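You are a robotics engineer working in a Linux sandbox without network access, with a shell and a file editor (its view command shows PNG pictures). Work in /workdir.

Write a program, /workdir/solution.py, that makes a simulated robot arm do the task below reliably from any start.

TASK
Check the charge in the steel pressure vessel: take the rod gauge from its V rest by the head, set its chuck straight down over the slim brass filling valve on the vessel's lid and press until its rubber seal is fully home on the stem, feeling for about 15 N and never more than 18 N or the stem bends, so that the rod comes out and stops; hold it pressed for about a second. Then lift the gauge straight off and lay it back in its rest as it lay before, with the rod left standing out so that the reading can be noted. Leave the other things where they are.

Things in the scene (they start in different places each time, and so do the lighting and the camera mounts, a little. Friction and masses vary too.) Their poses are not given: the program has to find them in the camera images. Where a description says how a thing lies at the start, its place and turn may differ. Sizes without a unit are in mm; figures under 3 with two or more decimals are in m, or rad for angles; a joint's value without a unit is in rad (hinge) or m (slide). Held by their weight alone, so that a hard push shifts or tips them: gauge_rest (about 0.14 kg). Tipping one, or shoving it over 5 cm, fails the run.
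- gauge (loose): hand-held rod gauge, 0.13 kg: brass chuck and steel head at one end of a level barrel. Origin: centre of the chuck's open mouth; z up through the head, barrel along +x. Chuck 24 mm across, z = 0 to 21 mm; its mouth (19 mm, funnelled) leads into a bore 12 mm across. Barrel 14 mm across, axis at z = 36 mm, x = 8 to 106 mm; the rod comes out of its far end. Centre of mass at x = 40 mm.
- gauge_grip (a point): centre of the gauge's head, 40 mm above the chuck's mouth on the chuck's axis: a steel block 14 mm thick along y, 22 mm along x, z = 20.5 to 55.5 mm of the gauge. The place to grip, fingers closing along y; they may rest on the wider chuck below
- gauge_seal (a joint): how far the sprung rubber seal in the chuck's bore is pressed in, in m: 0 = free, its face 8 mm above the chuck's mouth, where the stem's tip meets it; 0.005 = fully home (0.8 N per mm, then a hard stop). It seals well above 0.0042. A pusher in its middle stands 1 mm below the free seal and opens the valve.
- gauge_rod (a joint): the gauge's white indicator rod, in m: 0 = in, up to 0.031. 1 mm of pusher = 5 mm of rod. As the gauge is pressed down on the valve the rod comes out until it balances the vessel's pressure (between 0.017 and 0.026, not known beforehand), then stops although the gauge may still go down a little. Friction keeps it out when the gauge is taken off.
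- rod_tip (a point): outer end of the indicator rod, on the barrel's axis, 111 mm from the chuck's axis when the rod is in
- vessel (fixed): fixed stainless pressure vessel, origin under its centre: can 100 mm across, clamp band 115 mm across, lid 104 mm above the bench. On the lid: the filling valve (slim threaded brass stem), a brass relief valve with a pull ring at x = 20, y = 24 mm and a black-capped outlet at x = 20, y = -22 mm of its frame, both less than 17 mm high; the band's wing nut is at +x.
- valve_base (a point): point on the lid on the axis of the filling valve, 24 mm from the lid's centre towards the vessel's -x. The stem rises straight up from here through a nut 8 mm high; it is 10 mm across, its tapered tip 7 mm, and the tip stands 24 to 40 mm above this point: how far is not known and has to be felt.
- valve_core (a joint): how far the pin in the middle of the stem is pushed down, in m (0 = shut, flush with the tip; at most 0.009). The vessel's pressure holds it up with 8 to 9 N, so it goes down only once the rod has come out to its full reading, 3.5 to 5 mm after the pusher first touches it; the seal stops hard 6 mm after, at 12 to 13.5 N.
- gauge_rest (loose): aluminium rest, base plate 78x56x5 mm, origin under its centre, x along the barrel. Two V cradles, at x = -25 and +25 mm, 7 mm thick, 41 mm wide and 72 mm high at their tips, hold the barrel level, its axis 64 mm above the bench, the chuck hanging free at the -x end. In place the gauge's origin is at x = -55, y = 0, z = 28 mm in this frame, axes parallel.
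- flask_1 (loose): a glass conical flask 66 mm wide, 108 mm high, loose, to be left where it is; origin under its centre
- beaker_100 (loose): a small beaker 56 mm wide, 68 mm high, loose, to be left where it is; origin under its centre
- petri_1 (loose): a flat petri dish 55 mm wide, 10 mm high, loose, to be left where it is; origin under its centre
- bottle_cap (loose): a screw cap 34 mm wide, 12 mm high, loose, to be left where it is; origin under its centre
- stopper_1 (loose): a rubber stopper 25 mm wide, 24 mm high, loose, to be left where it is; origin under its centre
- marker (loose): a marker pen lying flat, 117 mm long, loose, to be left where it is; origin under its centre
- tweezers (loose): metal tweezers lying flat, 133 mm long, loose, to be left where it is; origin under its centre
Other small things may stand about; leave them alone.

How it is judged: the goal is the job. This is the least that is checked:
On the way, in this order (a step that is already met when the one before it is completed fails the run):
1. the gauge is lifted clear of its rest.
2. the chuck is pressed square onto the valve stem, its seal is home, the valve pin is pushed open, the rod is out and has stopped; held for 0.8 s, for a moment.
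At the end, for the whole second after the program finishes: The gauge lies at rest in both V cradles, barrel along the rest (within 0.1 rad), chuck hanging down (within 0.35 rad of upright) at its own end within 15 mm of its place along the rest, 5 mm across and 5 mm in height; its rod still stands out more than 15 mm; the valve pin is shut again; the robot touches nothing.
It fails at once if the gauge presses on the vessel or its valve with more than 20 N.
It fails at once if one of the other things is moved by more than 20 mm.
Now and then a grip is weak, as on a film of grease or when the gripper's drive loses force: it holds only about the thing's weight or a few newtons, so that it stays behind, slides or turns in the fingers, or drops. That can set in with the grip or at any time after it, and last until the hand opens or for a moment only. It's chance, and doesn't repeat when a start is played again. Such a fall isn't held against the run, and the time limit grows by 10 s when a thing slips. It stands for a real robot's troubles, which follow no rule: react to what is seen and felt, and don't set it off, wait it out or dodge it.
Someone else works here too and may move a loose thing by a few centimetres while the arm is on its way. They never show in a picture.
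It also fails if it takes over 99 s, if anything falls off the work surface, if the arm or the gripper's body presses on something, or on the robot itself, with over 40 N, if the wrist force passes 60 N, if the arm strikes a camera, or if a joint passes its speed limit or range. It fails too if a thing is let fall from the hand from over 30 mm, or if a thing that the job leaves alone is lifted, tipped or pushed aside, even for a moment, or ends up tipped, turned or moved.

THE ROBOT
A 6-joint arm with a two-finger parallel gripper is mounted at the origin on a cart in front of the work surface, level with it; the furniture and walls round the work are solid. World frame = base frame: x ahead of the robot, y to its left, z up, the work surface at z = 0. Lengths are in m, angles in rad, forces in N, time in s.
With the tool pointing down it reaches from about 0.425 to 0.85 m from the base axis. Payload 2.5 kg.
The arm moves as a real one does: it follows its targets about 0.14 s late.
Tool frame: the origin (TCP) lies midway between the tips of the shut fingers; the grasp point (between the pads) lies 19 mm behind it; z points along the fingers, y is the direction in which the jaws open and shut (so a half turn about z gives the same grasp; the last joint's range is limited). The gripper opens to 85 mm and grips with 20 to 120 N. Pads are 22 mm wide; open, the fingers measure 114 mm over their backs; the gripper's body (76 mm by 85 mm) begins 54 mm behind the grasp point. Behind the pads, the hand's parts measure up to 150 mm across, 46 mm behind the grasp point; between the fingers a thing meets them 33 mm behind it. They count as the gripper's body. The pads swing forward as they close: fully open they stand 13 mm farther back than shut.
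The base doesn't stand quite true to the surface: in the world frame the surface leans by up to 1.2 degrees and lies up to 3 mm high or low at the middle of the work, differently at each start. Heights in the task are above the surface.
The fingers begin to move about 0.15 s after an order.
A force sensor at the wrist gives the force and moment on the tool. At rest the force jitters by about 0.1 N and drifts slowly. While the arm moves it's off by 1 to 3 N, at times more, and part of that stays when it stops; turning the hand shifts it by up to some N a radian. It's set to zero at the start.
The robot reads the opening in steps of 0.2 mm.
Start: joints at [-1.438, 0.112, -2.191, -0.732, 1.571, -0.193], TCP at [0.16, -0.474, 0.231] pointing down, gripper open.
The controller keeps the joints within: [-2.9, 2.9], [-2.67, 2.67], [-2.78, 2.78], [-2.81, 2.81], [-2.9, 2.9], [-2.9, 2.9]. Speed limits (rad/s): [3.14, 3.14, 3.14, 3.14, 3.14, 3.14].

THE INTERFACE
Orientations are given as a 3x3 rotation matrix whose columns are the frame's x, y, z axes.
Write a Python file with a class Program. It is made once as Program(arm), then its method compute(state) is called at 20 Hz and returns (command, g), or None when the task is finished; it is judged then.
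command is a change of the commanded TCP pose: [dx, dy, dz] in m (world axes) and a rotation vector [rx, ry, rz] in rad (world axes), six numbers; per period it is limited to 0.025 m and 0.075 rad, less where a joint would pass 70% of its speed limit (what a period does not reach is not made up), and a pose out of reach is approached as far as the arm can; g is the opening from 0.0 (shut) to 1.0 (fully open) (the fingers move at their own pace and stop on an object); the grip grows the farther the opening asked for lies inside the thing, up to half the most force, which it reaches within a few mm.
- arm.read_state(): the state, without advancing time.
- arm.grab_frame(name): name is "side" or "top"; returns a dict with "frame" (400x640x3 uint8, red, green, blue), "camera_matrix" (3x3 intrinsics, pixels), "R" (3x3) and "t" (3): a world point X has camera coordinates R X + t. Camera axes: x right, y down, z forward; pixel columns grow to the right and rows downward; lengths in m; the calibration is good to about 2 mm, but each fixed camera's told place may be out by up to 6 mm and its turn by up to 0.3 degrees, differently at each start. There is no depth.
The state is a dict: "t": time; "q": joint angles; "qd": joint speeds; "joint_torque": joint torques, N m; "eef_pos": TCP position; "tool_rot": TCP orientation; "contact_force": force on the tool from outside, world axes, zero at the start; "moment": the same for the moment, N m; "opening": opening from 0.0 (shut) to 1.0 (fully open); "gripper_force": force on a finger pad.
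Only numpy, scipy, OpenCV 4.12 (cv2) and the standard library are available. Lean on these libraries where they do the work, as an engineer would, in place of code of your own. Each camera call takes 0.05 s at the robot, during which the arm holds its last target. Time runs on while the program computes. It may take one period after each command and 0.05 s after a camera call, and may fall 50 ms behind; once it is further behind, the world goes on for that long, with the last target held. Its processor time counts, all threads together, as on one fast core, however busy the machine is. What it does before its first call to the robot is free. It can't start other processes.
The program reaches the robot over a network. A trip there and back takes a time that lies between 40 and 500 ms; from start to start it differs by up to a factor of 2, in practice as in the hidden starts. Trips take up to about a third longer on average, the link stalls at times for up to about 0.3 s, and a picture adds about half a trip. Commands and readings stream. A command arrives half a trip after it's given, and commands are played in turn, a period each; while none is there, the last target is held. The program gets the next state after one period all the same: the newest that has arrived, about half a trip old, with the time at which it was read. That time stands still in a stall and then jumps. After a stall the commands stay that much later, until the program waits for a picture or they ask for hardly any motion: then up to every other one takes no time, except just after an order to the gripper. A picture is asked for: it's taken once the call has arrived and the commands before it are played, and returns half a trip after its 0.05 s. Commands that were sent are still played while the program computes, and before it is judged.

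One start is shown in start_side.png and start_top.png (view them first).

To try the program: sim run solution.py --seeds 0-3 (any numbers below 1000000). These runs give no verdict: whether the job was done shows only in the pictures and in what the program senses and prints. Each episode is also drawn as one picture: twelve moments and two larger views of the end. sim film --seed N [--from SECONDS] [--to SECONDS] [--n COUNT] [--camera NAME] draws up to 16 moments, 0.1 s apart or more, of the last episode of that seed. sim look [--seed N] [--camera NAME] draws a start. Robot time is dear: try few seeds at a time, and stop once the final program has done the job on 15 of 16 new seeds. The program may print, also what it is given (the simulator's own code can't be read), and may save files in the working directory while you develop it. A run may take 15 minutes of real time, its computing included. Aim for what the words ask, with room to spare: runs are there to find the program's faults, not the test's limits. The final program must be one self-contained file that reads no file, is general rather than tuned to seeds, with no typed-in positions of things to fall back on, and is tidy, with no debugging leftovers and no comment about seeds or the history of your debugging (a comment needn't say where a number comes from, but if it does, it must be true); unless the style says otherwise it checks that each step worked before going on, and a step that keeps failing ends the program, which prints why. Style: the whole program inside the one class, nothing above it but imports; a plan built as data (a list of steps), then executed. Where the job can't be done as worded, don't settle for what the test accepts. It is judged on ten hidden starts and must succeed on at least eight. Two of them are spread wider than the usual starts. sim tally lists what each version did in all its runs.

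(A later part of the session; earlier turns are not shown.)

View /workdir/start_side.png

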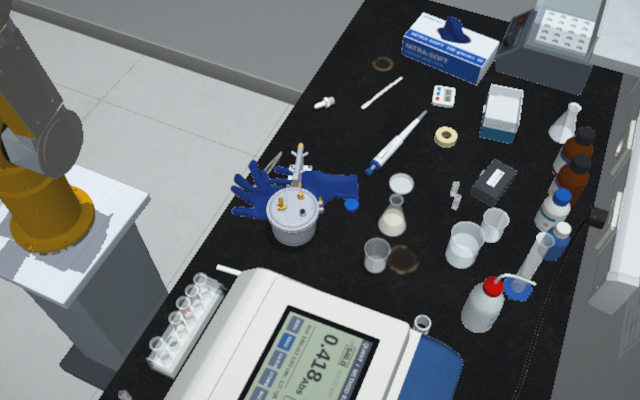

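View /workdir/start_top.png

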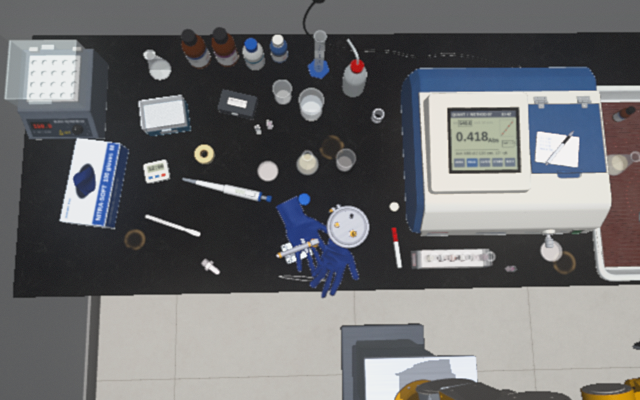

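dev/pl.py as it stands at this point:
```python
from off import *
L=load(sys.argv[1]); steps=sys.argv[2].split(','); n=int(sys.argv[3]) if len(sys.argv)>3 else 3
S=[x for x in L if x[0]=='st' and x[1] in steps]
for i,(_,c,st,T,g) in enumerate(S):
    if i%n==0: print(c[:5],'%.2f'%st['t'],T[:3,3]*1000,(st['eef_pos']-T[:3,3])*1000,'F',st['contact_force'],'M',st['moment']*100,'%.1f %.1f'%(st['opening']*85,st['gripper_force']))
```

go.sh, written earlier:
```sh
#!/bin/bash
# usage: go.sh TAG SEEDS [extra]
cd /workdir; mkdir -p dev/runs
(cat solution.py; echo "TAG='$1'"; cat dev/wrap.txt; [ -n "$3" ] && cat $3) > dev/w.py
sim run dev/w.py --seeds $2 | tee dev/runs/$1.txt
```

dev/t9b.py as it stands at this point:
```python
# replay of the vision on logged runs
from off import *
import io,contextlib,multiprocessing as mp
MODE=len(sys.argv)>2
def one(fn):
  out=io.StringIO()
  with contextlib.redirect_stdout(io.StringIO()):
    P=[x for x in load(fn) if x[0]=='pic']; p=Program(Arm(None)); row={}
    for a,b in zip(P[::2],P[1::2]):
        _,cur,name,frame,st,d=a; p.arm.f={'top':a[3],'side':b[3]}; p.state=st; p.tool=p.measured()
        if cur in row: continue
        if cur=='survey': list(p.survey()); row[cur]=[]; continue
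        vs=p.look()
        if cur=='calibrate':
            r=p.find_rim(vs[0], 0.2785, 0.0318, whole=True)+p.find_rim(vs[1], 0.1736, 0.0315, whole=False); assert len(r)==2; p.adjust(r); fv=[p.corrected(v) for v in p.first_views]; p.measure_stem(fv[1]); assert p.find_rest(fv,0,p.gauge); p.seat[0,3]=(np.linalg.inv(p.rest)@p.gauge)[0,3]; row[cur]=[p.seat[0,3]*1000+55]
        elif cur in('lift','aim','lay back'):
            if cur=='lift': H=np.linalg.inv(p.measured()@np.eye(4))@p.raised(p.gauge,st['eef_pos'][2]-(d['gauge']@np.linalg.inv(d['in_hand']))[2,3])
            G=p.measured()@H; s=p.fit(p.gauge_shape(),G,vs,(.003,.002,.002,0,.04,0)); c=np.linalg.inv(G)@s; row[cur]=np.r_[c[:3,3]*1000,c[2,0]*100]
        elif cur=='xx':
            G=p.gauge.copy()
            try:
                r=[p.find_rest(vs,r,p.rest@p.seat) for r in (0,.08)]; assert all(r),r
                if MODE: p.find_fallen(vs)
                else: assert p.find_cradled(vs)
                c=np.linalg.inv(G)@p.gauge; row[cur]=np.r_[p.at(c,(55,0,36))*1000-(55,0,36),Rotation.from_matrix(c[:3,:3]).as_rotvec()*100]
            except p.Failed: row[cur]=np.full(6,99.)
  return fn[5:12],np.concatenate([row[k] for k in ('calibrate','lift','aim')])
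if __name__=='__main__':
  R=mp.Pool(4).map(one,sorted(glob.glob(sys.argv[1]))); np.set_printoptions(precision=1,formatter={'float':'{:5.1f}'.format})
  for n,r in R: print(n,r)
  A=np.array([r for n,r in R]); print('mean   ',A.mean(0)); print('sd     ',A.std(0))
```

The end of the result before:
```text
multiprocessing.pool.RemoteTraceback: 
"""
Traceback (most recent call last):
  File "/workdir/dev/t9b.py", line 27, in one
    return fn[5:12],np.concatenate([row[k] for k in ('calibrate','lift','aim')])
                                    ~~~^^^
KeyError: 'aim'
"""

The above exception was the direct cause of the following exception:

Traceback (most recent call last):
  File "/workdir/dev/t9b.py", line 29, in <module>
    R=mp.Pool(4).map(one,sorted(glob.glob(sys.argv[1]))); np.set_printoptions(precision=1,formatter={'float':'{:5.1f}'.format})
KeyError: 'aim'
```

```bash
cd /workdir/dev; sed -i "s/for k in ('calibrate','lift','aim')/for k in ('calibrate','lift')/" t9b.py; OMP_NUM_THREADS=1 python3 t9b.py 'runs/[bcefh]_*.pkl' 2>&1 | tail -30
```

```text
b_26156 [ -2.1   0.5   1.0   0.2  -0.9]
b_37c91 [  2.7   0.4   0.3  -0.6   1.6]
b_6998b [  0.6  -0.4  -0.3   1.2   1.2]
b_f6bdf [  0.9  -2.5  -0.1  -1.0  -3.0]
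c_1b5d1 [ -0.6   1.2  -0.2  -0.5   1.6]
c_2a509 [  1.7  -2.0  -0.9  -1.5  -4.9]
c_3ef88 [ -0.1   0.8   1.3   0.7   1.3]
c_9f41b [  2.2  -0.5  -0.1   0.4  -0.1]
c_a2355 [ -0.2   0.6  -0.0   0.5   0.5]
c_fe84e [ -2.1   0.6   0.0  -0.5   0.6]
e_188ac [  2.0   0.1   0.1   0.7   0.6]
e_5bdf6 [  1.3  -0.8  -0.3  -0.3  -1.7]
f_188ac [  2.0   0.2   0.0   0.8   0.7]
h_953df [  3.2   0.8   0.7  -0.8   1.2]
mean    [  0.8  -0.1   0.1  -0.0  -0.1]
sd      [  1.6   1.0   0.6   0.8   1.8]
```

```bash
cd /workdir/dev; cat > inj_hang.txt <<'E'

_B2 = Program
class Program(_B2):
    injected=False
    def grip(self):
        if self.injected:
            return (yield from super().grip())
        self.injected=True
        g=self.gauge@self.pose((0,0,.046),(0,-.75,0))@self.pose((0,0,-.012),(np.pi,0,0))
        yield from self.travel(self.backed(g,.05))
        yield from self.move(g,speed=.05)
        yield from self.settle()
        yield from self.jaws(0.)
        self.in_hand=np.linalg.inv(self.pose((0,0,self.TIP_Z),(np.pi,0,0)))
        yield from self.move(self.raised(self.tool,.2))
        yield from self.move(self.level_hand(self.tool))
        return "aim"
E
cat > inj_move.txt <<'E'

_B2 = Program
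class Program(_B2):
    n=0
    def calibrate(self):
        yield from super().calibrate()
        D=self.rest@self.pose((.012,.028,0),(0,0,.15))@np.linalg.inv(self.rest)
        self.rest=D@self.rest; self.gauge=D@self.gauge
    def lay_back(self):
        if not self.n: self.rest=self.rest@self.pose((-.02,.025,0),(0,0,-.2))
        self.n=1
        return (yield from super().lay_back())
E
cd ..; F='shown\|rod \[\|score\|adjust'; dev/go.sh i 13 dev/inj_drop.txt | grep -v "$F"; dev/go.sh j 11 dev/inj_hang.txt | grep -v "$F"; dev/go.sh k 15 dev/inj_move.txt | grep -v "$F"
```

```text
seed 13: ran (102.71 s, 2.4 s of it while the program computed)
  peaks (forces smoothed over 0.04 s; joint_speed as a share of its limit): {'wrist_N': 22.8, 'joint_speed': 0.67}
  printed:
    [0.0] survey
    /workdir/dev/runs/i_953dfce5.pkl
    [0.0] calibrate
    stem 0.032000000000000015
    rest [-3.16 -0.24 -0.  ] 0.7703932953306657
    seat -0.0518415286813656
    [6.5] grip
    grip gap 0.0008566317178746631
    [11.7] lift
    hold [ 0.88  0.51 -0.47] 0.012
    [12.8] aim
    17.7 s, aim: injected drop
    [17.7] inspect
    rest [0.13 0.63 0.  ] 0.8242557794188464
    cradled 0.00023825467918984157 -3.114749913388758
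    fallen [679.18 185.59  14.35] 0.7934778525603874 [np.float64(0.6965381217599824), np.float64(0.26404547978091714), np.float64(0.06337270225634475), np.float64(0.35719930220338286)]
    inspect False 60.729350603740514 1.7457671643195392 [679.18 185.59  14.35] [ 0.16  0.99 -0.01] False
    [22.8] roll upright
    roll 1.7457671643195392 0.0 -0.56 0.56
    29.1 s, roll upright: met something on the way
    [29.1] inspect
    rest [0.02 0.08 0.  ] 0.823459015907401
    cradled 0.00023653053892506938 -3.113550439515577
    fallen [680.17 185.51  16.91] 0.807434633101193 [np.float64(0.5399159550941647), np.float64(0.610323593299674), np.float64(0.4421571048794427), np.float64(0.0698081220212196)]
    inspect False 61.0253831700045 1.809581157784145 [680.17 185.51  16.91] [ 0.16  0.99 -0.02] False
    [32.1] roll upright
    roll 1.809581157784145 0.0 -0.56 0.56
    39.0 s, roll upright: the gauge left the hand
    [39.0] inspect
    rest [0.   0.01 0.  ] 0.824109243062491
    cradled 0.0002365556294516243 -3.1131637035935484
    fallen [680.91 182.91  16.1 ] 0.8158353019763933 [np.float64(0.518593188484793), np.float64(0.5996101712229166), np.float64(0.06352241765354807), np.float64(0.5141844401691865)]
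    inspect False 58.9056698555876 1.7878317944351987 [680.91 182.91  16.1 ] [ 0.18  0.98 -0.01] False
    [44.4] roll upright
    roll 1.7878317944351987 0.0 -0.56 0.56
    felt [-3.51 -0.68  0.86]
    [57.9] inspect
    rest [-0.31  1.6  -0.  ] 0.7609127081041624
    cradled 0.635027858733198 -0.2595209356346895
    inspect True -2.1935903604720086 -0.2595209356346895 [571.95 159.71  28.92] [0.41 0.91 0.  ] False
    [60.3] grip
    grip gap 0.00102481389828963
    [66.7] lift
    hold [ 0.53  0.52 -0.39] -0.002
    [67.7] aim
    hold [ 0.58 -0.54  0.6 ] 0.002
    [71.4] press
    press -0.01089733967090653 0.006686360982934403 3.702575425595933e-05 15.43053037937689 15.60424210358034 [-0.44 -0.48 15.46]
    [89.1] read
    hold [-0.22 -0.62  0.46] -0.004
    [89.5] lay back
    hold [-0.97  0.51 -0.09] -0.011
    rest [0.56 1.21 0.  ] 0.7374338993619273
    felt [ 0.41 -0.38  0.92]
    [98.3] inspect
    rest [-0.21 -0.53 -0.  ] 0.769074982214925
    cradled 0.5114981296469666 0.04037735962175293
    inspect True 1.2529797343113769 3.0771755274050472e-18 [564.33 167.32  27.  ] [0.41 0.91 0.01] True
    100.6 s: the gauge is back in its rest with the rod out.
seed 13 drawn, picture: /workdir/pics/film_26_13.png
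1 run
seed 11: ran (79.68 s, 2.34 s of it while the program computed)
  peaks (forces smoothed over 0.04 s; joint_speed as a share of its limit): {'wrist_N': 13.63, 'joint_speed': 0.54}
  printed:
    [0.0] survey
    /workdir/dev/runs/j_2a509151.pkl
    [0.0] calibrate
    stem 0.027000000000000007
    rest [-1.72 -0.65 -0.  ] 0.6789121519241064
    seat -0.05327813464333353
    [7.2] grip
    [14.4] aim
    hold [-2.15  0.26 -0.83] -0.018
    slip [-7.39 -1.83 -9.48] -0.6814544827270627 0.5334837092652583 0.7212668661941687
    16.3 s, aim: the grip did not hold
    [16.3] lay back
    [16.3] set down
    hold [-4.4   1.64 -0.34] -0.06
    slip [-9.61  0.11 -8.89] -0.724422333853587 0.8452676548923926 0.8437822584727593
    [26.7] inspect
    rest [ 0.16 -0.17 -0.  ] 0.6846283326955254
    cradled 0.00015650723617099784 3.1381608554978113
    fallen [545.61 142.48   0.55] 0.8187383947455039 [np.float64(0.40953258563261785), np.float64(0.45153797600251316), np.float64(0.3231841439884535), np.float64(0.023989030067904957)]
    inspect False -175.39085766320196 0.014368464295726403 [545.61 142.48   0.55] [ 0.47  0.84 -0.27] False
    [30.4] grip
    grip gap 0.0005388600122076462
    [39.2] lift
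    hold [-0.01 -0.68 -0.29] -0.007
    [40.4] aim
    hold [ 1.39  0.07 -0.97] 0.012
    [43.8] press
    press -0.011271430434045993 0.006670810476703093 5.165008309659935e-05 15.007062827340324 15.050462282081279 [-0.85  0.78 15.05]
    [64.4] read
    hold [-0.47  0.31  0.95] -0.004
    [65.1] lay back
    hold [-1.16  0.28  0.24] 0.0
    rest [ 0.17  0.28 -0.  ] 0.7090411711564428
    felt [-0.3   0.36 -0.16]
    [74.8] inspect
    rest [ 0.06 -1.39  0.  ] 0.6816910886994489
    cradled 0.48431589341118425 0.015969048910899244
    inspect True 1.213998259601834 1.192106428745333e-18 [498.66 338.4   25.85] [0.25 0.97 0.  ] True
    77.3 s: the gauge is back in its rest with the rod out.
seed 11 drawn, picture: /workdir/pics/film_27_11.png
1 run
seed 15: ran (56.78 s, 1.23 s of it while the program computed)
  peaks (forces smoothed over 0.04 s; joint_speed as a share of its limit): {'wrist_N': 14.75, 'joint_speed': 0.34}
  printed:
    [0.0] survey
    /workdir/dev/runs/k_43c6f6d5.pkl
    [0.0] calibrate
    stem 0.03700000000000002
    rest [-3.2   0.31 -0.  ] 0.6186513935069451
    seat -0.051795195141373096
    [6.9] grip
    grip gap 0.0051317943094519565
    9.4 s, grip: the gauge is no longer where it was seen
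    [9.4] inspect
    rest [4.18 3.71 0.  ] 0.13479397781014957
    rest [-16.14 -26.61   0.  ] 0.5420860856729686
    cradled 0.5050867551584496 0.02601652924963896
    inspect True 0.2675606982467382 -3.2193053440089065e-18 [438.09 274.03  27.18] [0.09 1.   0.01] False
    [12.5] grip
    grip gap 0.00037671908363161695
    [19.4] lift
    hold [-0.06 -0.01  0.28] -0.003
    [20.5] aim
    hold [-0.43 -0.   -0.72] -0.003
    [23.5] press
    press -0.009475482930651369 0.006733946965971349 2.8461332876955625e-05 15.415513099315712 15.511687308812036 [-1.31 -0.37 15.3 ]
    [39.3] read
    hold [-0.4   0.03  1.46] -0.014
    [39.9] lay back
    hold [ 0.38  0.07 -1.44] -0.011
    rest [  2.23 -10.57   0.  ] 0.29670510197741484
    rest [ 24.66 -19.74   0.  ] 0.6436385828641412
    felt [0.07 0.5  0.97]
    [52.2] inspect
    rest [ 0.02  0.27 -0.  ] 0.6231807885485513
    cradled 0.4954291997758721 0.020179894287342497
    inspect True 1.671369746400142 1.0145351194073568e-18 [437.89 275.73  27.24] [0.09 1.   0.01] True
    54.6 s: the gauge is back in its rest with the rod out.
seed 15 drawn, picture: /workdir/pics/film_28_15.png
1 run
```

```bash
cd /workdir/dev; python3 pl.py runs/i_*.pkl 'roll upright' 2 | awk '($2>25.8 && $2<29.2) || ($2>35.5 && $2<39.2) || ($2>47.5 && $2<52)'; python3 pl.py runs/j_*.pkl 'set down' 4 | tail -32
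```

```text
roll  25.82 [584.51 384.33 178.08] [-98.7   65.05   3.19] F [ 2.36 -0.01  1.85] M [ 2.65 -0.32  3.29] 23.1 0.0
roll  25.92 [609.6  363.12 176.74] [-93.47  68.68   2.84] F [0.75 0.01 0.61] M [ 2.31 -0.01  2.43] 23.1 0.0
roll  26.02 [632.53 341.82 175.48] [-87.25  70.88   2.4 ] F [ 0.33 -0.66 -0.05] M [ 1.26 -0.71  2.79] 23.1 0.0
roll  26.12 [653.09 320.96 174.31] [-80.17  71.44   1.88] F [-1.45 -0.69 -0.77] M [ 0.45 -1.1   2.82] 23.1 0.0
roll  26.22 [671.15 301.1  173.25] [-72.4   70.22   1.35] F [ 1.9  -1.14 -0.02] M [ 0.21 -1.68  2.79] 23.1 0.0
roll  26.31 [686.62 282.82 172.32] [-66.    68.89   0.89] F [1.97 0.17 0.72] M [ 1.   -3.51  2.86] 23.1 0.0
roll  26.42 [699.42 266.7  171.52] [-55.44  62.07   0.1 ] F [-0.11  1.51  1.02] M [-0.38 -1.03  3.17] 23.1 0.0
roll  26.52 [709.5  253.3  170.88] [-46.47  55.04  -0.56] F [ 1.95 -0.03 -0.2 ] M [-0.5  -3.15  3.56] 23.1 0.0
roll  26.61 [716.82 243.16 170.4 ] [-38.59  47.68  -1.18] F [ 1.38  0.81 -0.86] M [-1.61 -1.79  2.69] 23.1 0.0
roll  26.72 [721.31 236.76 170.1 ] [-27.94  35.34  -2.  ] F [ 1.77 -2.46 -0.35] M [-2.   -2.75  1.89] 23.1 0.0
roll  26.82 [722.84 234.55 170.  ] [-18.34  23.21  -2.11] F [ 1.98  0.12 -0.71] M [-1.38 -2.27  3.9 ] 23.1 0.0
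roll  26.92 [722.84 234.55 164.4 ] [-9.62 12.29  4.47] F [ 1.94 -0.62  0.58] M [-1.19 -2.26  2.07] 23.1 0.0
roll  27.01 [722.84 234.55 149.64] [-4.31  5.2  19.66] F [ 1.34 -0.76  0.09] M [-2.16 -2.44  3.52] 23.1 0.0
roll  27.12 [722.84 234.55 128.76] [-1.26  1.04 40.62] F [ 1.28 -0.47  0.3 ] M [-2.03 -1.18  4.31] 23.1 0.0
roll  27.22 [722.84 234.55 104.84] [-0.23  0.88 62.61] F [ 1.19 -0.67  0.96] M [2.11 0.3  4.14] 23.1 0.0
roll  27.32 [722.84 234.55  80.91] [ 1.    1.07 76.94] F [1.79 0.75 2.23] M [ 0.66 -1.94  3.43] 23.1 0.0
roll  27.41 [722.84 234.55  60.03] [ 0.12  0.94 79.52] F [0.66 1.09 1.26] M [-1.21  0.55  2.84] 23.1 0.0
roll  27.52 [722.84 234.55  45.27] [-0.15  0.84 69.38] F [ 1.45 -1.26 -0.26] M [-0.14 -0.55  3.44] 23.1 0.0
roll  27.61 [722.84 234.55  39.67] [-0.51  0.82 52.57] F [ 0.98 -2.14 -0.03] M [ 0.43 -0.09  3.51] 23.1 0.0
roll  27.72 [722.83 234.53  38.08] [-1.18  0.61 29.2 ] F [ 1.54 -0.11 -0.91] M [ 0.65 -1.39  3.14] 23.1 0.0
roll  27.82 [723.09 234.78  42.48] [ 3.75  2.24 16.34] F [4.16 0.13 6.61] M [  9.53 -22.12   4.06] 23.1 0.4
roll  27.92 [723.69 235.34  52.63] [ -4.79  -1.48 -15.89] F [ 0.17  0.19 -4.28] M [-4.44  8.15  3.76] 23.1 0.0
roll  28.02 [724.35 235.97  63.93] [ -2.74  -0.88 -25.91] F [1.07 0.43 0.65] M [ 3.62 -1.62  3.19] 23.1 0.0
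roll  28.12 [724.81 236.41  71.78] [ -2.57  -1.78 -32.27] F [ 0.92 -0.76 -1.8 ] M [-1.62  2.19  3.21] 23.1 0.0
roll  28.22 [724.88 236.47  72.98] [ -1.64  -1.32 -25.07] F [ 0.49 -0.3  -1.16] M [3.02 0.56 3.78] 23.1 0.0
roll  28.32 [724.88 236.47  72.98] [  0.5   -1.14 -11.89] F [ 1.81 -1.13  0.71] M [ 1.59 -0.79  4.08] 23.1 0.0
roll  28.41 [724.88 236.47  72.98] [ 1.24 -0.73 -2.64] F [ 1.26 -0.77  0.66] M [2.03 0.37 2.94] 23.1 0.0
roll  28.51 [724.88 236.47  72.98] [ 1.24 -0.69  1.26] F [1.37 0.02 0.7 ] M [ 0.23 -0.65  3.66] 23.1 0.0
roll  28.61 [724.88 236.47  72.98] [-0.22 -0.54 -0.22] F [ 1.   -0.52 -0.48] M [0.01 1.74 4.15] 23.1 0.0
roll  28.72 [724.88 236.47  72.98] [-0.29 -0.32 -0.06] F [ 1.3  -0.56  0.21] M [ 1.08 -0.58  2.96] 23.1 0.0
roll  28.82 [724.88 236.47  72.98] [-0.56 -0.23 -0.42] F [ 1.06 -0.42 -0.51] M [0.49 1.79 3.57] 23.1 0.0
roll  28.92 [724.88 236.47  72.98] [-0.36 -0.12 -0.05] F [ 1.25 -0.56  0.31] M [0.62 0.67 3.35] 23.1 0.0
roll  29.01 [724.88 236.47  72.98] [-0.57 -0.12 -0.37] F [ 1.16 -0.42 -0.25] M [0.72 1.08 3.45] 23.1 0.0
roll  35.59 [723.47 234.54  33.7 ] [-2.95  0.25 13.61] F [ 1.04  0.38 -0.5 ] M [2.78 0.12 3.73] 23.1 0.0
roll  35.69 [723.45 234.43  27.78] [-3.13  0.14  9.97] F [ 0.01 -0.81 -1.3 ] M [-0.81  0.4   3.54] 23.1 0.0
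roll  35.79 [723.43 234.31  20.98] [-0.54  0.91 17.55] F [ 1.17 -0.19  0.35] M [ 2.8  -1.    3.65] 23.1 0.0
roll  35.89 [723.41 234.19  14.19] [ 0.87  1.08 23.1 ] F [ 1.24 -0.19  1.  ] M [ 2.63 -1.65  3.04] 23.1 0.0
roll  35.99 [723.4  234.09   8.27] [ 0.11  0.76 22.53] F [ 0.89 -0.6  -1.55] M [ 0.98 -1.18  2.89] 23.1 0.0
roll  36.09 [723.38 234.02   4.08] [-0.32  0.49 19.4 ] F [ 1.82 -0.56 -0.01] M [1.29 0.38 4.78] 23.1 0.0
roll  36.19 [723.38 233.99   2.49] [-0.4   0.27 13.97] F [ 1.29 -0.08 -0.29] M [ 1.48 -0.48  3.19] 23.1 0.0
roll  36.29 [723.38 233.99   2.49] [-0.57  0.12  7.46] F [0.44 0.34 0.57] M [-0.07 -0.39  3.62] 23.1 0.0
roll  36.38 [723.38 233.99   2.49] [0.77 0.45 4.86] F [0.52 0.34 5.32] M [ 0.46 -7.73  2.06] 23.1 2.5
roll  36.49 [723.38 233.99   2.49] [2.39 0.72 4.29] F [0.01 0.3  9.21] M [ -2.46 -14.54   3.9 ] 23.1 4.5
roll  36.59 [723.38 233.99   2.49] [2.77 0.88 4.21] F [-0.29  0.3   9.75] M [ -2.54 -13.64   3.88] 23.1 4.7
roll  36.68 [726.21 234.81   6.67] [0. 0. 0.] F [-0.45  0.35  9.85] M [ -2.31 -12.67   3.92] 23.1 4.7
roll  36.78 [726.21 234.81   6.67] [0.02 0.03 0.04] F [-0.43  0.21  9.7 ] M [ -3.12 -13.75   3.94] 23.1 4.6
roll  36.88 [726.21 234.81   6.67] [0.01 0.07 0.04] F [-0.39  0.23  9.64] M [ -2.68 -11.52   3.44] 23.1 4.6
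roll  36.99 [726.21 234.81   6.47] [0.01 0.03 0.2 ] F [-0.55  0.31  9.74] M [ -1.91 -11.07   2.32] 23.1 4.6
roll  37.08 [726.21 234.81   6.07] [0.04 0.02 0.65] F [-0.47  0.22  9.66] M [ -1.29 -12.8    2.77] 23.1 4.6
roll  37.19 [726.21 234.81   5.67] [0.03 0.04 1.05] F [-0.56  0.3   9.7 ] M [ -2.76 -12.44   3.94] 23.1 4.6
roll  37.29 [726.21 234.81   5.27] [0.06 0.05 1.44] F [-0.67  0.32 10.16] M [ -2.66 -12.09   3.43] 23.1 4.8
roll  37.39 [726.21 234.81   4.87] [0.28 0.08 1.74] F [-0.64  0.26 10.43] M [ -3.43 -15.68   2.89] 23.1 5.0
roll  37.49 [726.5  234.89   6.87] [ 0.23  0.07 -0.29] F [-0.82  0.49 11.29] M [ -3.11 -14.32   2.65] 23.1 5.3
roll  37.59 [726.6  234.92   7.57] [ 0.34  0.1  -1.1 ] F [-0.69  0.53 12.06] M [ -2.61 -16.97   3.04] 23.1 5.6
roll  37.69 [726.6  234.92   7.57] [ 0.53  0.13 -1.17] F [-0.76  0.47 12.51] M [ -3.64 -19.87   4.1 ] 23.1 5.9
roll  37.77 [726.6  234.92   7.57] [ 0.52  0.12 -1.17] F [-0.8   0.5  12.18] M [ -2.59 -17.24   2.2 ] 23.1 5.8
roll  37.89 [726.6  234.92   7.57] [ 0.45  0.06 -0.99] F [-0.52  0.19  9.71] M [ -4.08 -16.48   2.59] 23.1 4.6
roll  37.99 [726.6  234.92   7.57] [ 0.48  0.03 -0.91] F [-0.18  0.27  9.33] M [ -4.44 -16.57   3.52] 23.1 4.4
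roll  38.09 [727.05 234.96   6.63] [0.01 0.01 0.01] F [-0.34  0.19  9.44] M [ -2.93 -16.61   2.1 ] 23.1 4.4
roll  38.19 [727.05 234.96   6.63] [0.01 0.01 0.01] F [-0.31  0.26  9.36] M [ -2.88 -17.21   2.51] 23.1 4.4
roll  38.29 [727.05 234.96   6.63] [ 0.01 -0.02 -0.  ] F [-0.32  0.21  9.33] M [ -2.92 -15.52   1.79] 23.1 4.4
roll  38.39 [727.05 234.96   6.63] [ 0.19 -0.24  0.11] F [ 0.98 -1.13  9.41] M [-21.01 -33.49   1.6 ] 19.5 4.3
roll  38.48 [727.05 234.96   6.63] [ 0.44 -0.46  0.44] F [ 1.25 -0.36  9.68] M [-11.09 -19.76   2.46] 9.7 60.0
roll  38.59 [727.05 234.96   6.63] [ 0.45 -0.46  0.47] F [ 1.44 -0.11 10.3 ] M [ -4.04 -22.63   4.44] 9.7 60.1
roll  38.69 [727.05 234.96   8.74] [ 0.44 -0.48 -1.66] F [ 1.42 -0.27 10.38] M [ -7.5  -25.03   4.85] 9.7 60.0
roll  38.79 [727.05 234.96  12.  ] [ 0.42 -0.48 -4.95] F [ 1.68 -0.47 10.15] M [-10.79 -28.51   4.08] 9.7 60.0
roll  38.89 [727.05 234.96  14.03] [ 0.42 -0.47 -6.95] F [ 1.96 -0.46  9.93] M [ -8.37 -32.77   4.85] 9.7 60.0
roll  38.99 [727.33 235.04  18.2 ] [ 0.28  0.08 -9.82] F [-10.38   1.61  39.03] M [ 25.26 206.8   -9.76] 8.9 45.7
roll  47.58 [664.57 308.63 173.38] [-77.17  72.32   1.2 ] F [2.99 1.4  0.8 ] M [ 1.44 -2.05  3.76] 23.1 0.0
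roll  47.68 [681.49 289.16 172.49] [-69.    70.18   0.64] F [ 1.43 -1.12  0.06] M [-0.26 -1.75  3.34] 23.1 0.0
roll  47.78 [695.75 271.59 171.71] [-60.37  66.09   0.11] F [ 2.71 -1.16 -0.28] M [-0.28 -2.53  3.2 ] 23.1 0.0
roll  47.88 [707.29 256.5  171.06] [-51.4   59.95  -0.52] F [ 2.06  0.9  -0.89] M [ 0.73 -2.16  2.51] 23.1 0.0
roll  47.98 [716.07 244.46 170.55] [-42.23  51.86  -1.13] F [3.26 0.86 0.08] M [ 0.09 -3.34  3.  ] 23.1 0.0
roll  48.08 [722.02 235.98 170.2 ] [-32.87  41.84  -1.81] F [ 2.29 -0.95  0.58] M [-1.06 -2.62  3.08] 23.1 0.0
roll  48.17 [725.06 231.55 170.02] [-24.3   31.24  -2.44] F [ 2.04 -0.36 -0.89] M [-0.88 -2.04  2.38] 23.1 0.0
roll  48.28 [725.45 230.98 168.54] [-13.71  17.69  -0.35] F [ 1.93 -0.29  0.11] M [-0.81 -2.25  3.23] 23.1 0.0
roll  48.38 [725.45 230.98 157.97] [-6.41  8.23 11.13] F [ 1.18 -0.45 -0.46] M [-2.4  -3.55  3.47] 23.1 0.0
roll  48.48 [725.45 230.98 139.77] [-2.48  2.76 29.55] F [ 0.77 -1.21  0.37] M [-2.47 -3.27  1.18] 23.1 0.0
roll  48.58 [725.45 230.98 116.98] [-0.76  0.69 52.08] F [ 1.42 -0.71  0.51] M [-1.57 -0.43  2.51] 23.1 0.0
roll  48.67 [725.45 230.98  92.67] [ 0.54  1.16 72.21] F [ 1.23 -0.94  0.97] M [ 2.52 -0.07  2.69] 23.1 0.0
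roll  48.77 [725.45 230.98  69.88] [ 0.75  1.   80.39] F [ 0.72 -0.66  0.54] M [ 2.1  -1.28  2.77] 23.1 0.0
roll  48.88 [725.45 230.98  51.68] [-0.12  0.97 74.72] F [0.42 0.9  0.73] M [1.34 0.45 2.91] 23.1 0.0
roll  48.98 [725.45 230.98  41.11] [-0.23  0.84 63.39] F [0.9  1.45 0.53] M [ 0.92 -0.1   2.78] 23.1 0.0
roll  49.08 [725.45 230.97  39.23] [-0.8   0.8  39.17] F [ 1.02 -0.26  0.98] M [ 1.58 -0.61  3.2 ] 23.1 0.0
roll  49.18 [725.44 230.93  36.23] [-1.81  0.56 20.95] F [ 0.89 -0.31 -0.47] M [ 0.67 -1.39  3.28] 23.1 0.0
roll  49.27 [725.43 230.86  31.07] [-3.12  0.46 11.63] F [ 0.8   0.22 -1.34] M [1.06 0.43 3.08] 23.1 0.0
roll  49.38 [725.41 230.77  24.6 ] [-1.76  0.41 13.72] F [ 1.41 -0.14 -0.49] M [1.27 0.17 2.44] 23.1 0.0
roll  49.48 [725.4  230.68  17.7 ] [ 0.84  0.76 21.7 ] F [ 1.55 -0.13  0.51] M [ 2.45 -2.2   3.56] 23.1 0.0
roll  49.58 [725.38 230.59  11.23] [ 0.85  0.64 24.29] F [ 1.84  0.31 -0.35] M [ 1.82 -0.4   4.06] 23.1 0.0
roll  49.67 [725.37 230.52   6.07] [ 0.04  0.4  22.23] F [ 1.23  0.4  -0.17] M [0.52 1.27 4.12] 23.1 0.0
roll  49.78 [725.36 230.48   3.07] [-0.19  0.25 17.43] F [1.09 0.32 0.24] M [-0.08  0.04  2.4 ] 23.1 0.0
roll  49.88 [725.36 230.48   2.65] [-0.32  0.11 10.98] F [ 1.05 -0.16  0.33] M [ 1.99 -1.08  2.4 ] 23.1 0.0
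roll  49.98 [725.36 230.48   2.65] [-0.33  0.05  5.31] F [-0.27 -0.26  5.31] M [-5.43  1.17  1.12] 23.1 3.4
roll  50.08 [725.36 230.48   2.65] [1.84 0.49 4.84] F [ 0.32 -0.17  8.48] M [-6.51 -9.91  1.64] 23.1 4.1
roll  50.18 [725.36 230.48   2.65] [2.83 0.62 4.56] F [-0.64 -0.09 10.05] M [ -8.88 -11.87   1.37] 23.1 4.8
roll  50.27 [725.36 230.48   2.65] [2.98 0.69 4.56] F [-0.82 -0.18  9.93] M [-6.88 -9.26 -0.35] 23.1 4.7
roll  50.38 [728.39 231.13   7.24] [ 0.02 -0.    0.01] F [-0.55 -0.23  9.75] M [ -8.48 -13.14   1.59] 23.1 4.6
roll  50.48 [728.39 231.13   7.24] [ 0.01 -0.   -0.  ] F [-0.64 -0.24  9.67] M [ -9.34 -14.53   0.55] 23.1 4.5
roll  50.58 [728.39 231.13   7.24] [-0.02  0.   -0.04] F [-0.64 -0.15  9.71] M [-10.17 -13.01   0.84] 23.1 4.5
roll  50.67 [728.39 231.13   6.84] [-0.02  0.01  0.36] F [-0.58 -0.33  9.69] M [ -8.06 -13.86   1.31] 23.1 4.5
roll  50.78 [728.39 231.13   6.44] [-0.02  0.01  0.76] F [-0.56 -0.23  9.68] M [ -9.39 -13.01   1.36] 23.1 4.5
roll  50.88 [728.39 231.13   6.04] [0.01 0.01 1.2 ] F [-0.5  -0.18  9.65] M [-10.26 -13.3    0.24] 23.1 4.5
roll  50.98 [728.39 231.13   5.64] [0.12 0.07 1.53] F [-0.81 -0.11 10.17] M [ -9.64 -13.1   -0.82] 23.1 4.8
roll  51.08 [728.49 231.14   6.14] [0.28 0.05 0.99] F [-0.83 -0.05 11.04] M [-10.14 -12.95   1.6 ] 23.1 5.2
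roll  51.18 [728.77 231.19   8.13] [ 0.23  0.05 -1.08] F [-0.98 -0.   11.54] M [-10.21 -13.29   0.59] 23.1 5.5
roll  51.28 [728.77 231.19   8.13] [ 0.43  0.1  -1.2 ] F [-1.01 -0.06 12.27] M [ -9.97 -15.77   0.54] 23.1 5.8
roll  51.38 [728.77 231.19   8.13] [ 0.54  0.12 -1.15] F [-0.78 -0.02 12.18] M [-10.85 -15.59   0.47] 23.1 5.6
roll  51.48 [728.77 231.19   8.13] [ 0.48  0.08 -1.08] F [-0.49 -0.11 10.44] M [ -9.67 -18.31   0.41] 23.1 4.9
roll  51.58 [728.77 231.19   8.13] [ 0.45  0.02 -1.01] F [-0.38 -0.22  9.39] M [-11.54 -16.85  -0.57] 23.1 4.3
roll  51.68 [729.22 231.2    7.15] [0. 0. 0.] F [-0.22 -0.23  9.32] M [-10.96 -17.55   0.07] 23.1 4.3
roll  51.78 [729.22 231.2    7.15] [-0.    0.03  0.01] F [-0.14 -0.2   9.26] M [-11.59 -18.19  -0.19] 23.1 4.3
roll  51.88 [729.22 231.2    7.15] [-0.    0.01 -0.  ] F [-0.23 -0.22  9.39] M [-11.35 -16.74   1.18] 23.1 4.3
roll  51.98 [729.22 231.2    7.15] [-0.01  0.03 -0.  ] F [-0.2  -0.23  9.32] M [-12.14 -18.43   1.09] 23.1 4.3
set d 19.38 [551.86 157.76 115.66] [ 3.17 -1.17 97.72] F [-0.17  0.29 -0.34] M [-36.26  20.23  -0.51] 12.4 64.6
set d 19.58 [551.86 157.76  96.11] [ 3.35 -1.15 78.07] F [-0.87 -0.47 -1.37] M [-37.9   22.78  -1.42] 12.4 64.6
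set d 19.78 [551.86 157.76  96.11] [ 2.77 -1.29 32.24] F [ 0.88 -0.35 -1.88] M [-40.82  23.29  -1.34] 12.4 64.6
set d 19.99 [551.86 157.76  96.11] [ 1.55 -1.28  3.4 ] F [ 0.17  0.29 -2.38] M [-44.03  25.    -0.95] 12.4 64.6
set d 20.19 [551.86 157.76  96.11] [ 2.1  -0.92  2.21] F [ 0.35 -0.   -0.97] M [-38.58  21.46  -1.06] 12.4 64.6
set d 21.38 [554.26 157.79  91.46] [-2.07 -0.72  4.56] F [-0.04  0.14 -0.99] M [-39.59  23.27   0.61] 12.4 64.6
set d 21.57 [555.24 160.13  74.1 ] [-3.03 -3.08 21.95] F [ 0.17  0.05 -0.95] M [-39.85  22.74  -0.5 ] 12.4 64.6
set d 21.75 [555.61 161.02  67.49] [-3.35 -3.78 24.67] F [-0.15  0.06 -0.1 ] M [-39.74  22.06  -0.26] 12.4 64.6
set d 21.97 [555.61 161.02  67.49] [-2.69 -1.17  6.6 ] F [-0.25  0.68 -1.02] M [-39.75  22.88  -0.75] 12.4 64.6
set d 22.17 [555.61 161.02  67.49] [-2.28  0.17 -2.41] F [ 0.01  0.05 -1.01] M [-39.28  23.3    0.97] 12.4 64.6
set d 22.38 [555.61 161.02  67.49] [-1.62  0.22 -1.84] F [ 0.01  0.19 -1.2 ] M [-40.38  22.88  -0.35] 12.4 64.6
set d 22.57 [554.02 161.26  65.68] [-0.01  0.    0.01] F [ 0.32  0.16 -1.03] M [-38.73  21.55  -0.57] 12.4 64.6
set d 22.77 [554.02 161.26  64.68] [-0.04 -0.01  0.96] F [ 0.26  0.11 -1.14] M [-39.25  23.09  -0.81] 12.4 64.6
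set d 22.97 [554.02 161.26  62.68] [-0.02 -0.02  2.97] F [ 0.3   0.31 -1.03] M [-40.2   21.65  -0.07] 12.4 64.6
set d 23.17 [554.02 161.26  60.68] [-0.04  0.01  4.33] F [ 0.11  0.2  -1.01] M [-39.92  22.57   0.4 ] 12.4 64.6
set d 23.35 [554.02 161.26  58.68] [-0.13 -0.01  4.36] F [ 0.27  0.54 -0.95] M [-38.72  23.24  -1.39] 12.4 64.6
set d 23.57 [554.02 161.26  56.68] [-0.09 -0.02  4.17] F [ 0.19  0.22 -1.13] M [-38.72  22.26   0.76] 12.4 64.6
set d 23.77 [554.02 161.26  54.68] [-0.1  -0.01  4.18] F [-0.05  0.27 -1.22] M [-40.17  20.67  -0.35] 12.4 64.6
set d 23.97 [554.02 161.26  52.68] [-0.11  0.    4.25] F [ 0.26  0.02 -1.12] M [-39.25  22.28  -0.56] 12.4 64.6
set d 24.17 [554.02 161.26  50.68] [-0.1  -0.01  4.27] F [ 0.04  0.24 -1.16] M [-38.1   22.72  -1.4 ] 12.4 64.6
set d 24.37 [554.02 161.26  48.68] [-0.1  -0.02  4.27] F [-0.13  0.49 -1.2 ] M [-38.5   22.56   0.06] 12.4 64.6
set d 24.57 [554.02 161.26  46.68] [-0.09  0.01  4.21] F [-0.04 -0.06 -0.99] M [-38.89  22.94  -2.1 ] 12.4 64.6
set d 24.77 [554.02 161.26  44.68] [-0.1  -0.01  4.27] F [-0.18  0.05 -0.64] M [-39.66  21.63  -0.59] 12.4 64.6
set d 24.96 [554.02 161.26  42.68] [-0.    0.04  4.5 ] F [-0.18 -0.26 -0.45] M [-29.84  19.57   0.72] 12.4 64.6
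set d 25.17 [552.68 158.87  36.6 ] [1.91 2.61 9.34] F [-0.43 -0.81  3.29] M [6.17 3.1  4.22] 12.4 65.1
set d 25.37 [552.38 158.32  35.06] [2.72 3.38 9.62] F [-1.67 -1.6   7.24] M [ 50.06 -15.44   8.08] 12.4 65.7
set d 25.57 [552.38 158.32  35.06] [2.79 2.94 6.39] F [-0.63 -0.87 11.09] M [106.86 -64.65  -3.3 ] 12.4 66.2
set d 25.77 [552.38 158.32  35.06] [-0.41  0.67 -0.58] F [-0.86  0.48 -2.1 ] M [-32.62  27.05   2.74] 23.3 0.0
set d 25.97 [552.38 158.32  35.06] [0.43 0.21 0.12] F [0.36 0.22 0.8 ] M [-24.96  12.57  -1.98] 34.1 0.0
set d 26.18 [551.37 156.46  40.04] [ 1.05  1.81 -5.25] F [-0.02  0.16  0.24] M [-27.4   16.49  -0.27] 34.1 0.0
set d 26.38 [548.17 150.69  55.6 ] [  4.05   7.6  -20.95] F [-0.08 -0.13  0.29] M [-26.5   15.88  -0.12] 34.1 0.0
set d 26.57 [545.25 145.57  69.54] [  5.5   11.5  -32.56] F [ 0.05  0.23 -0.37] M [-27.49  16.32  -0.68] 34.1 0.0
```

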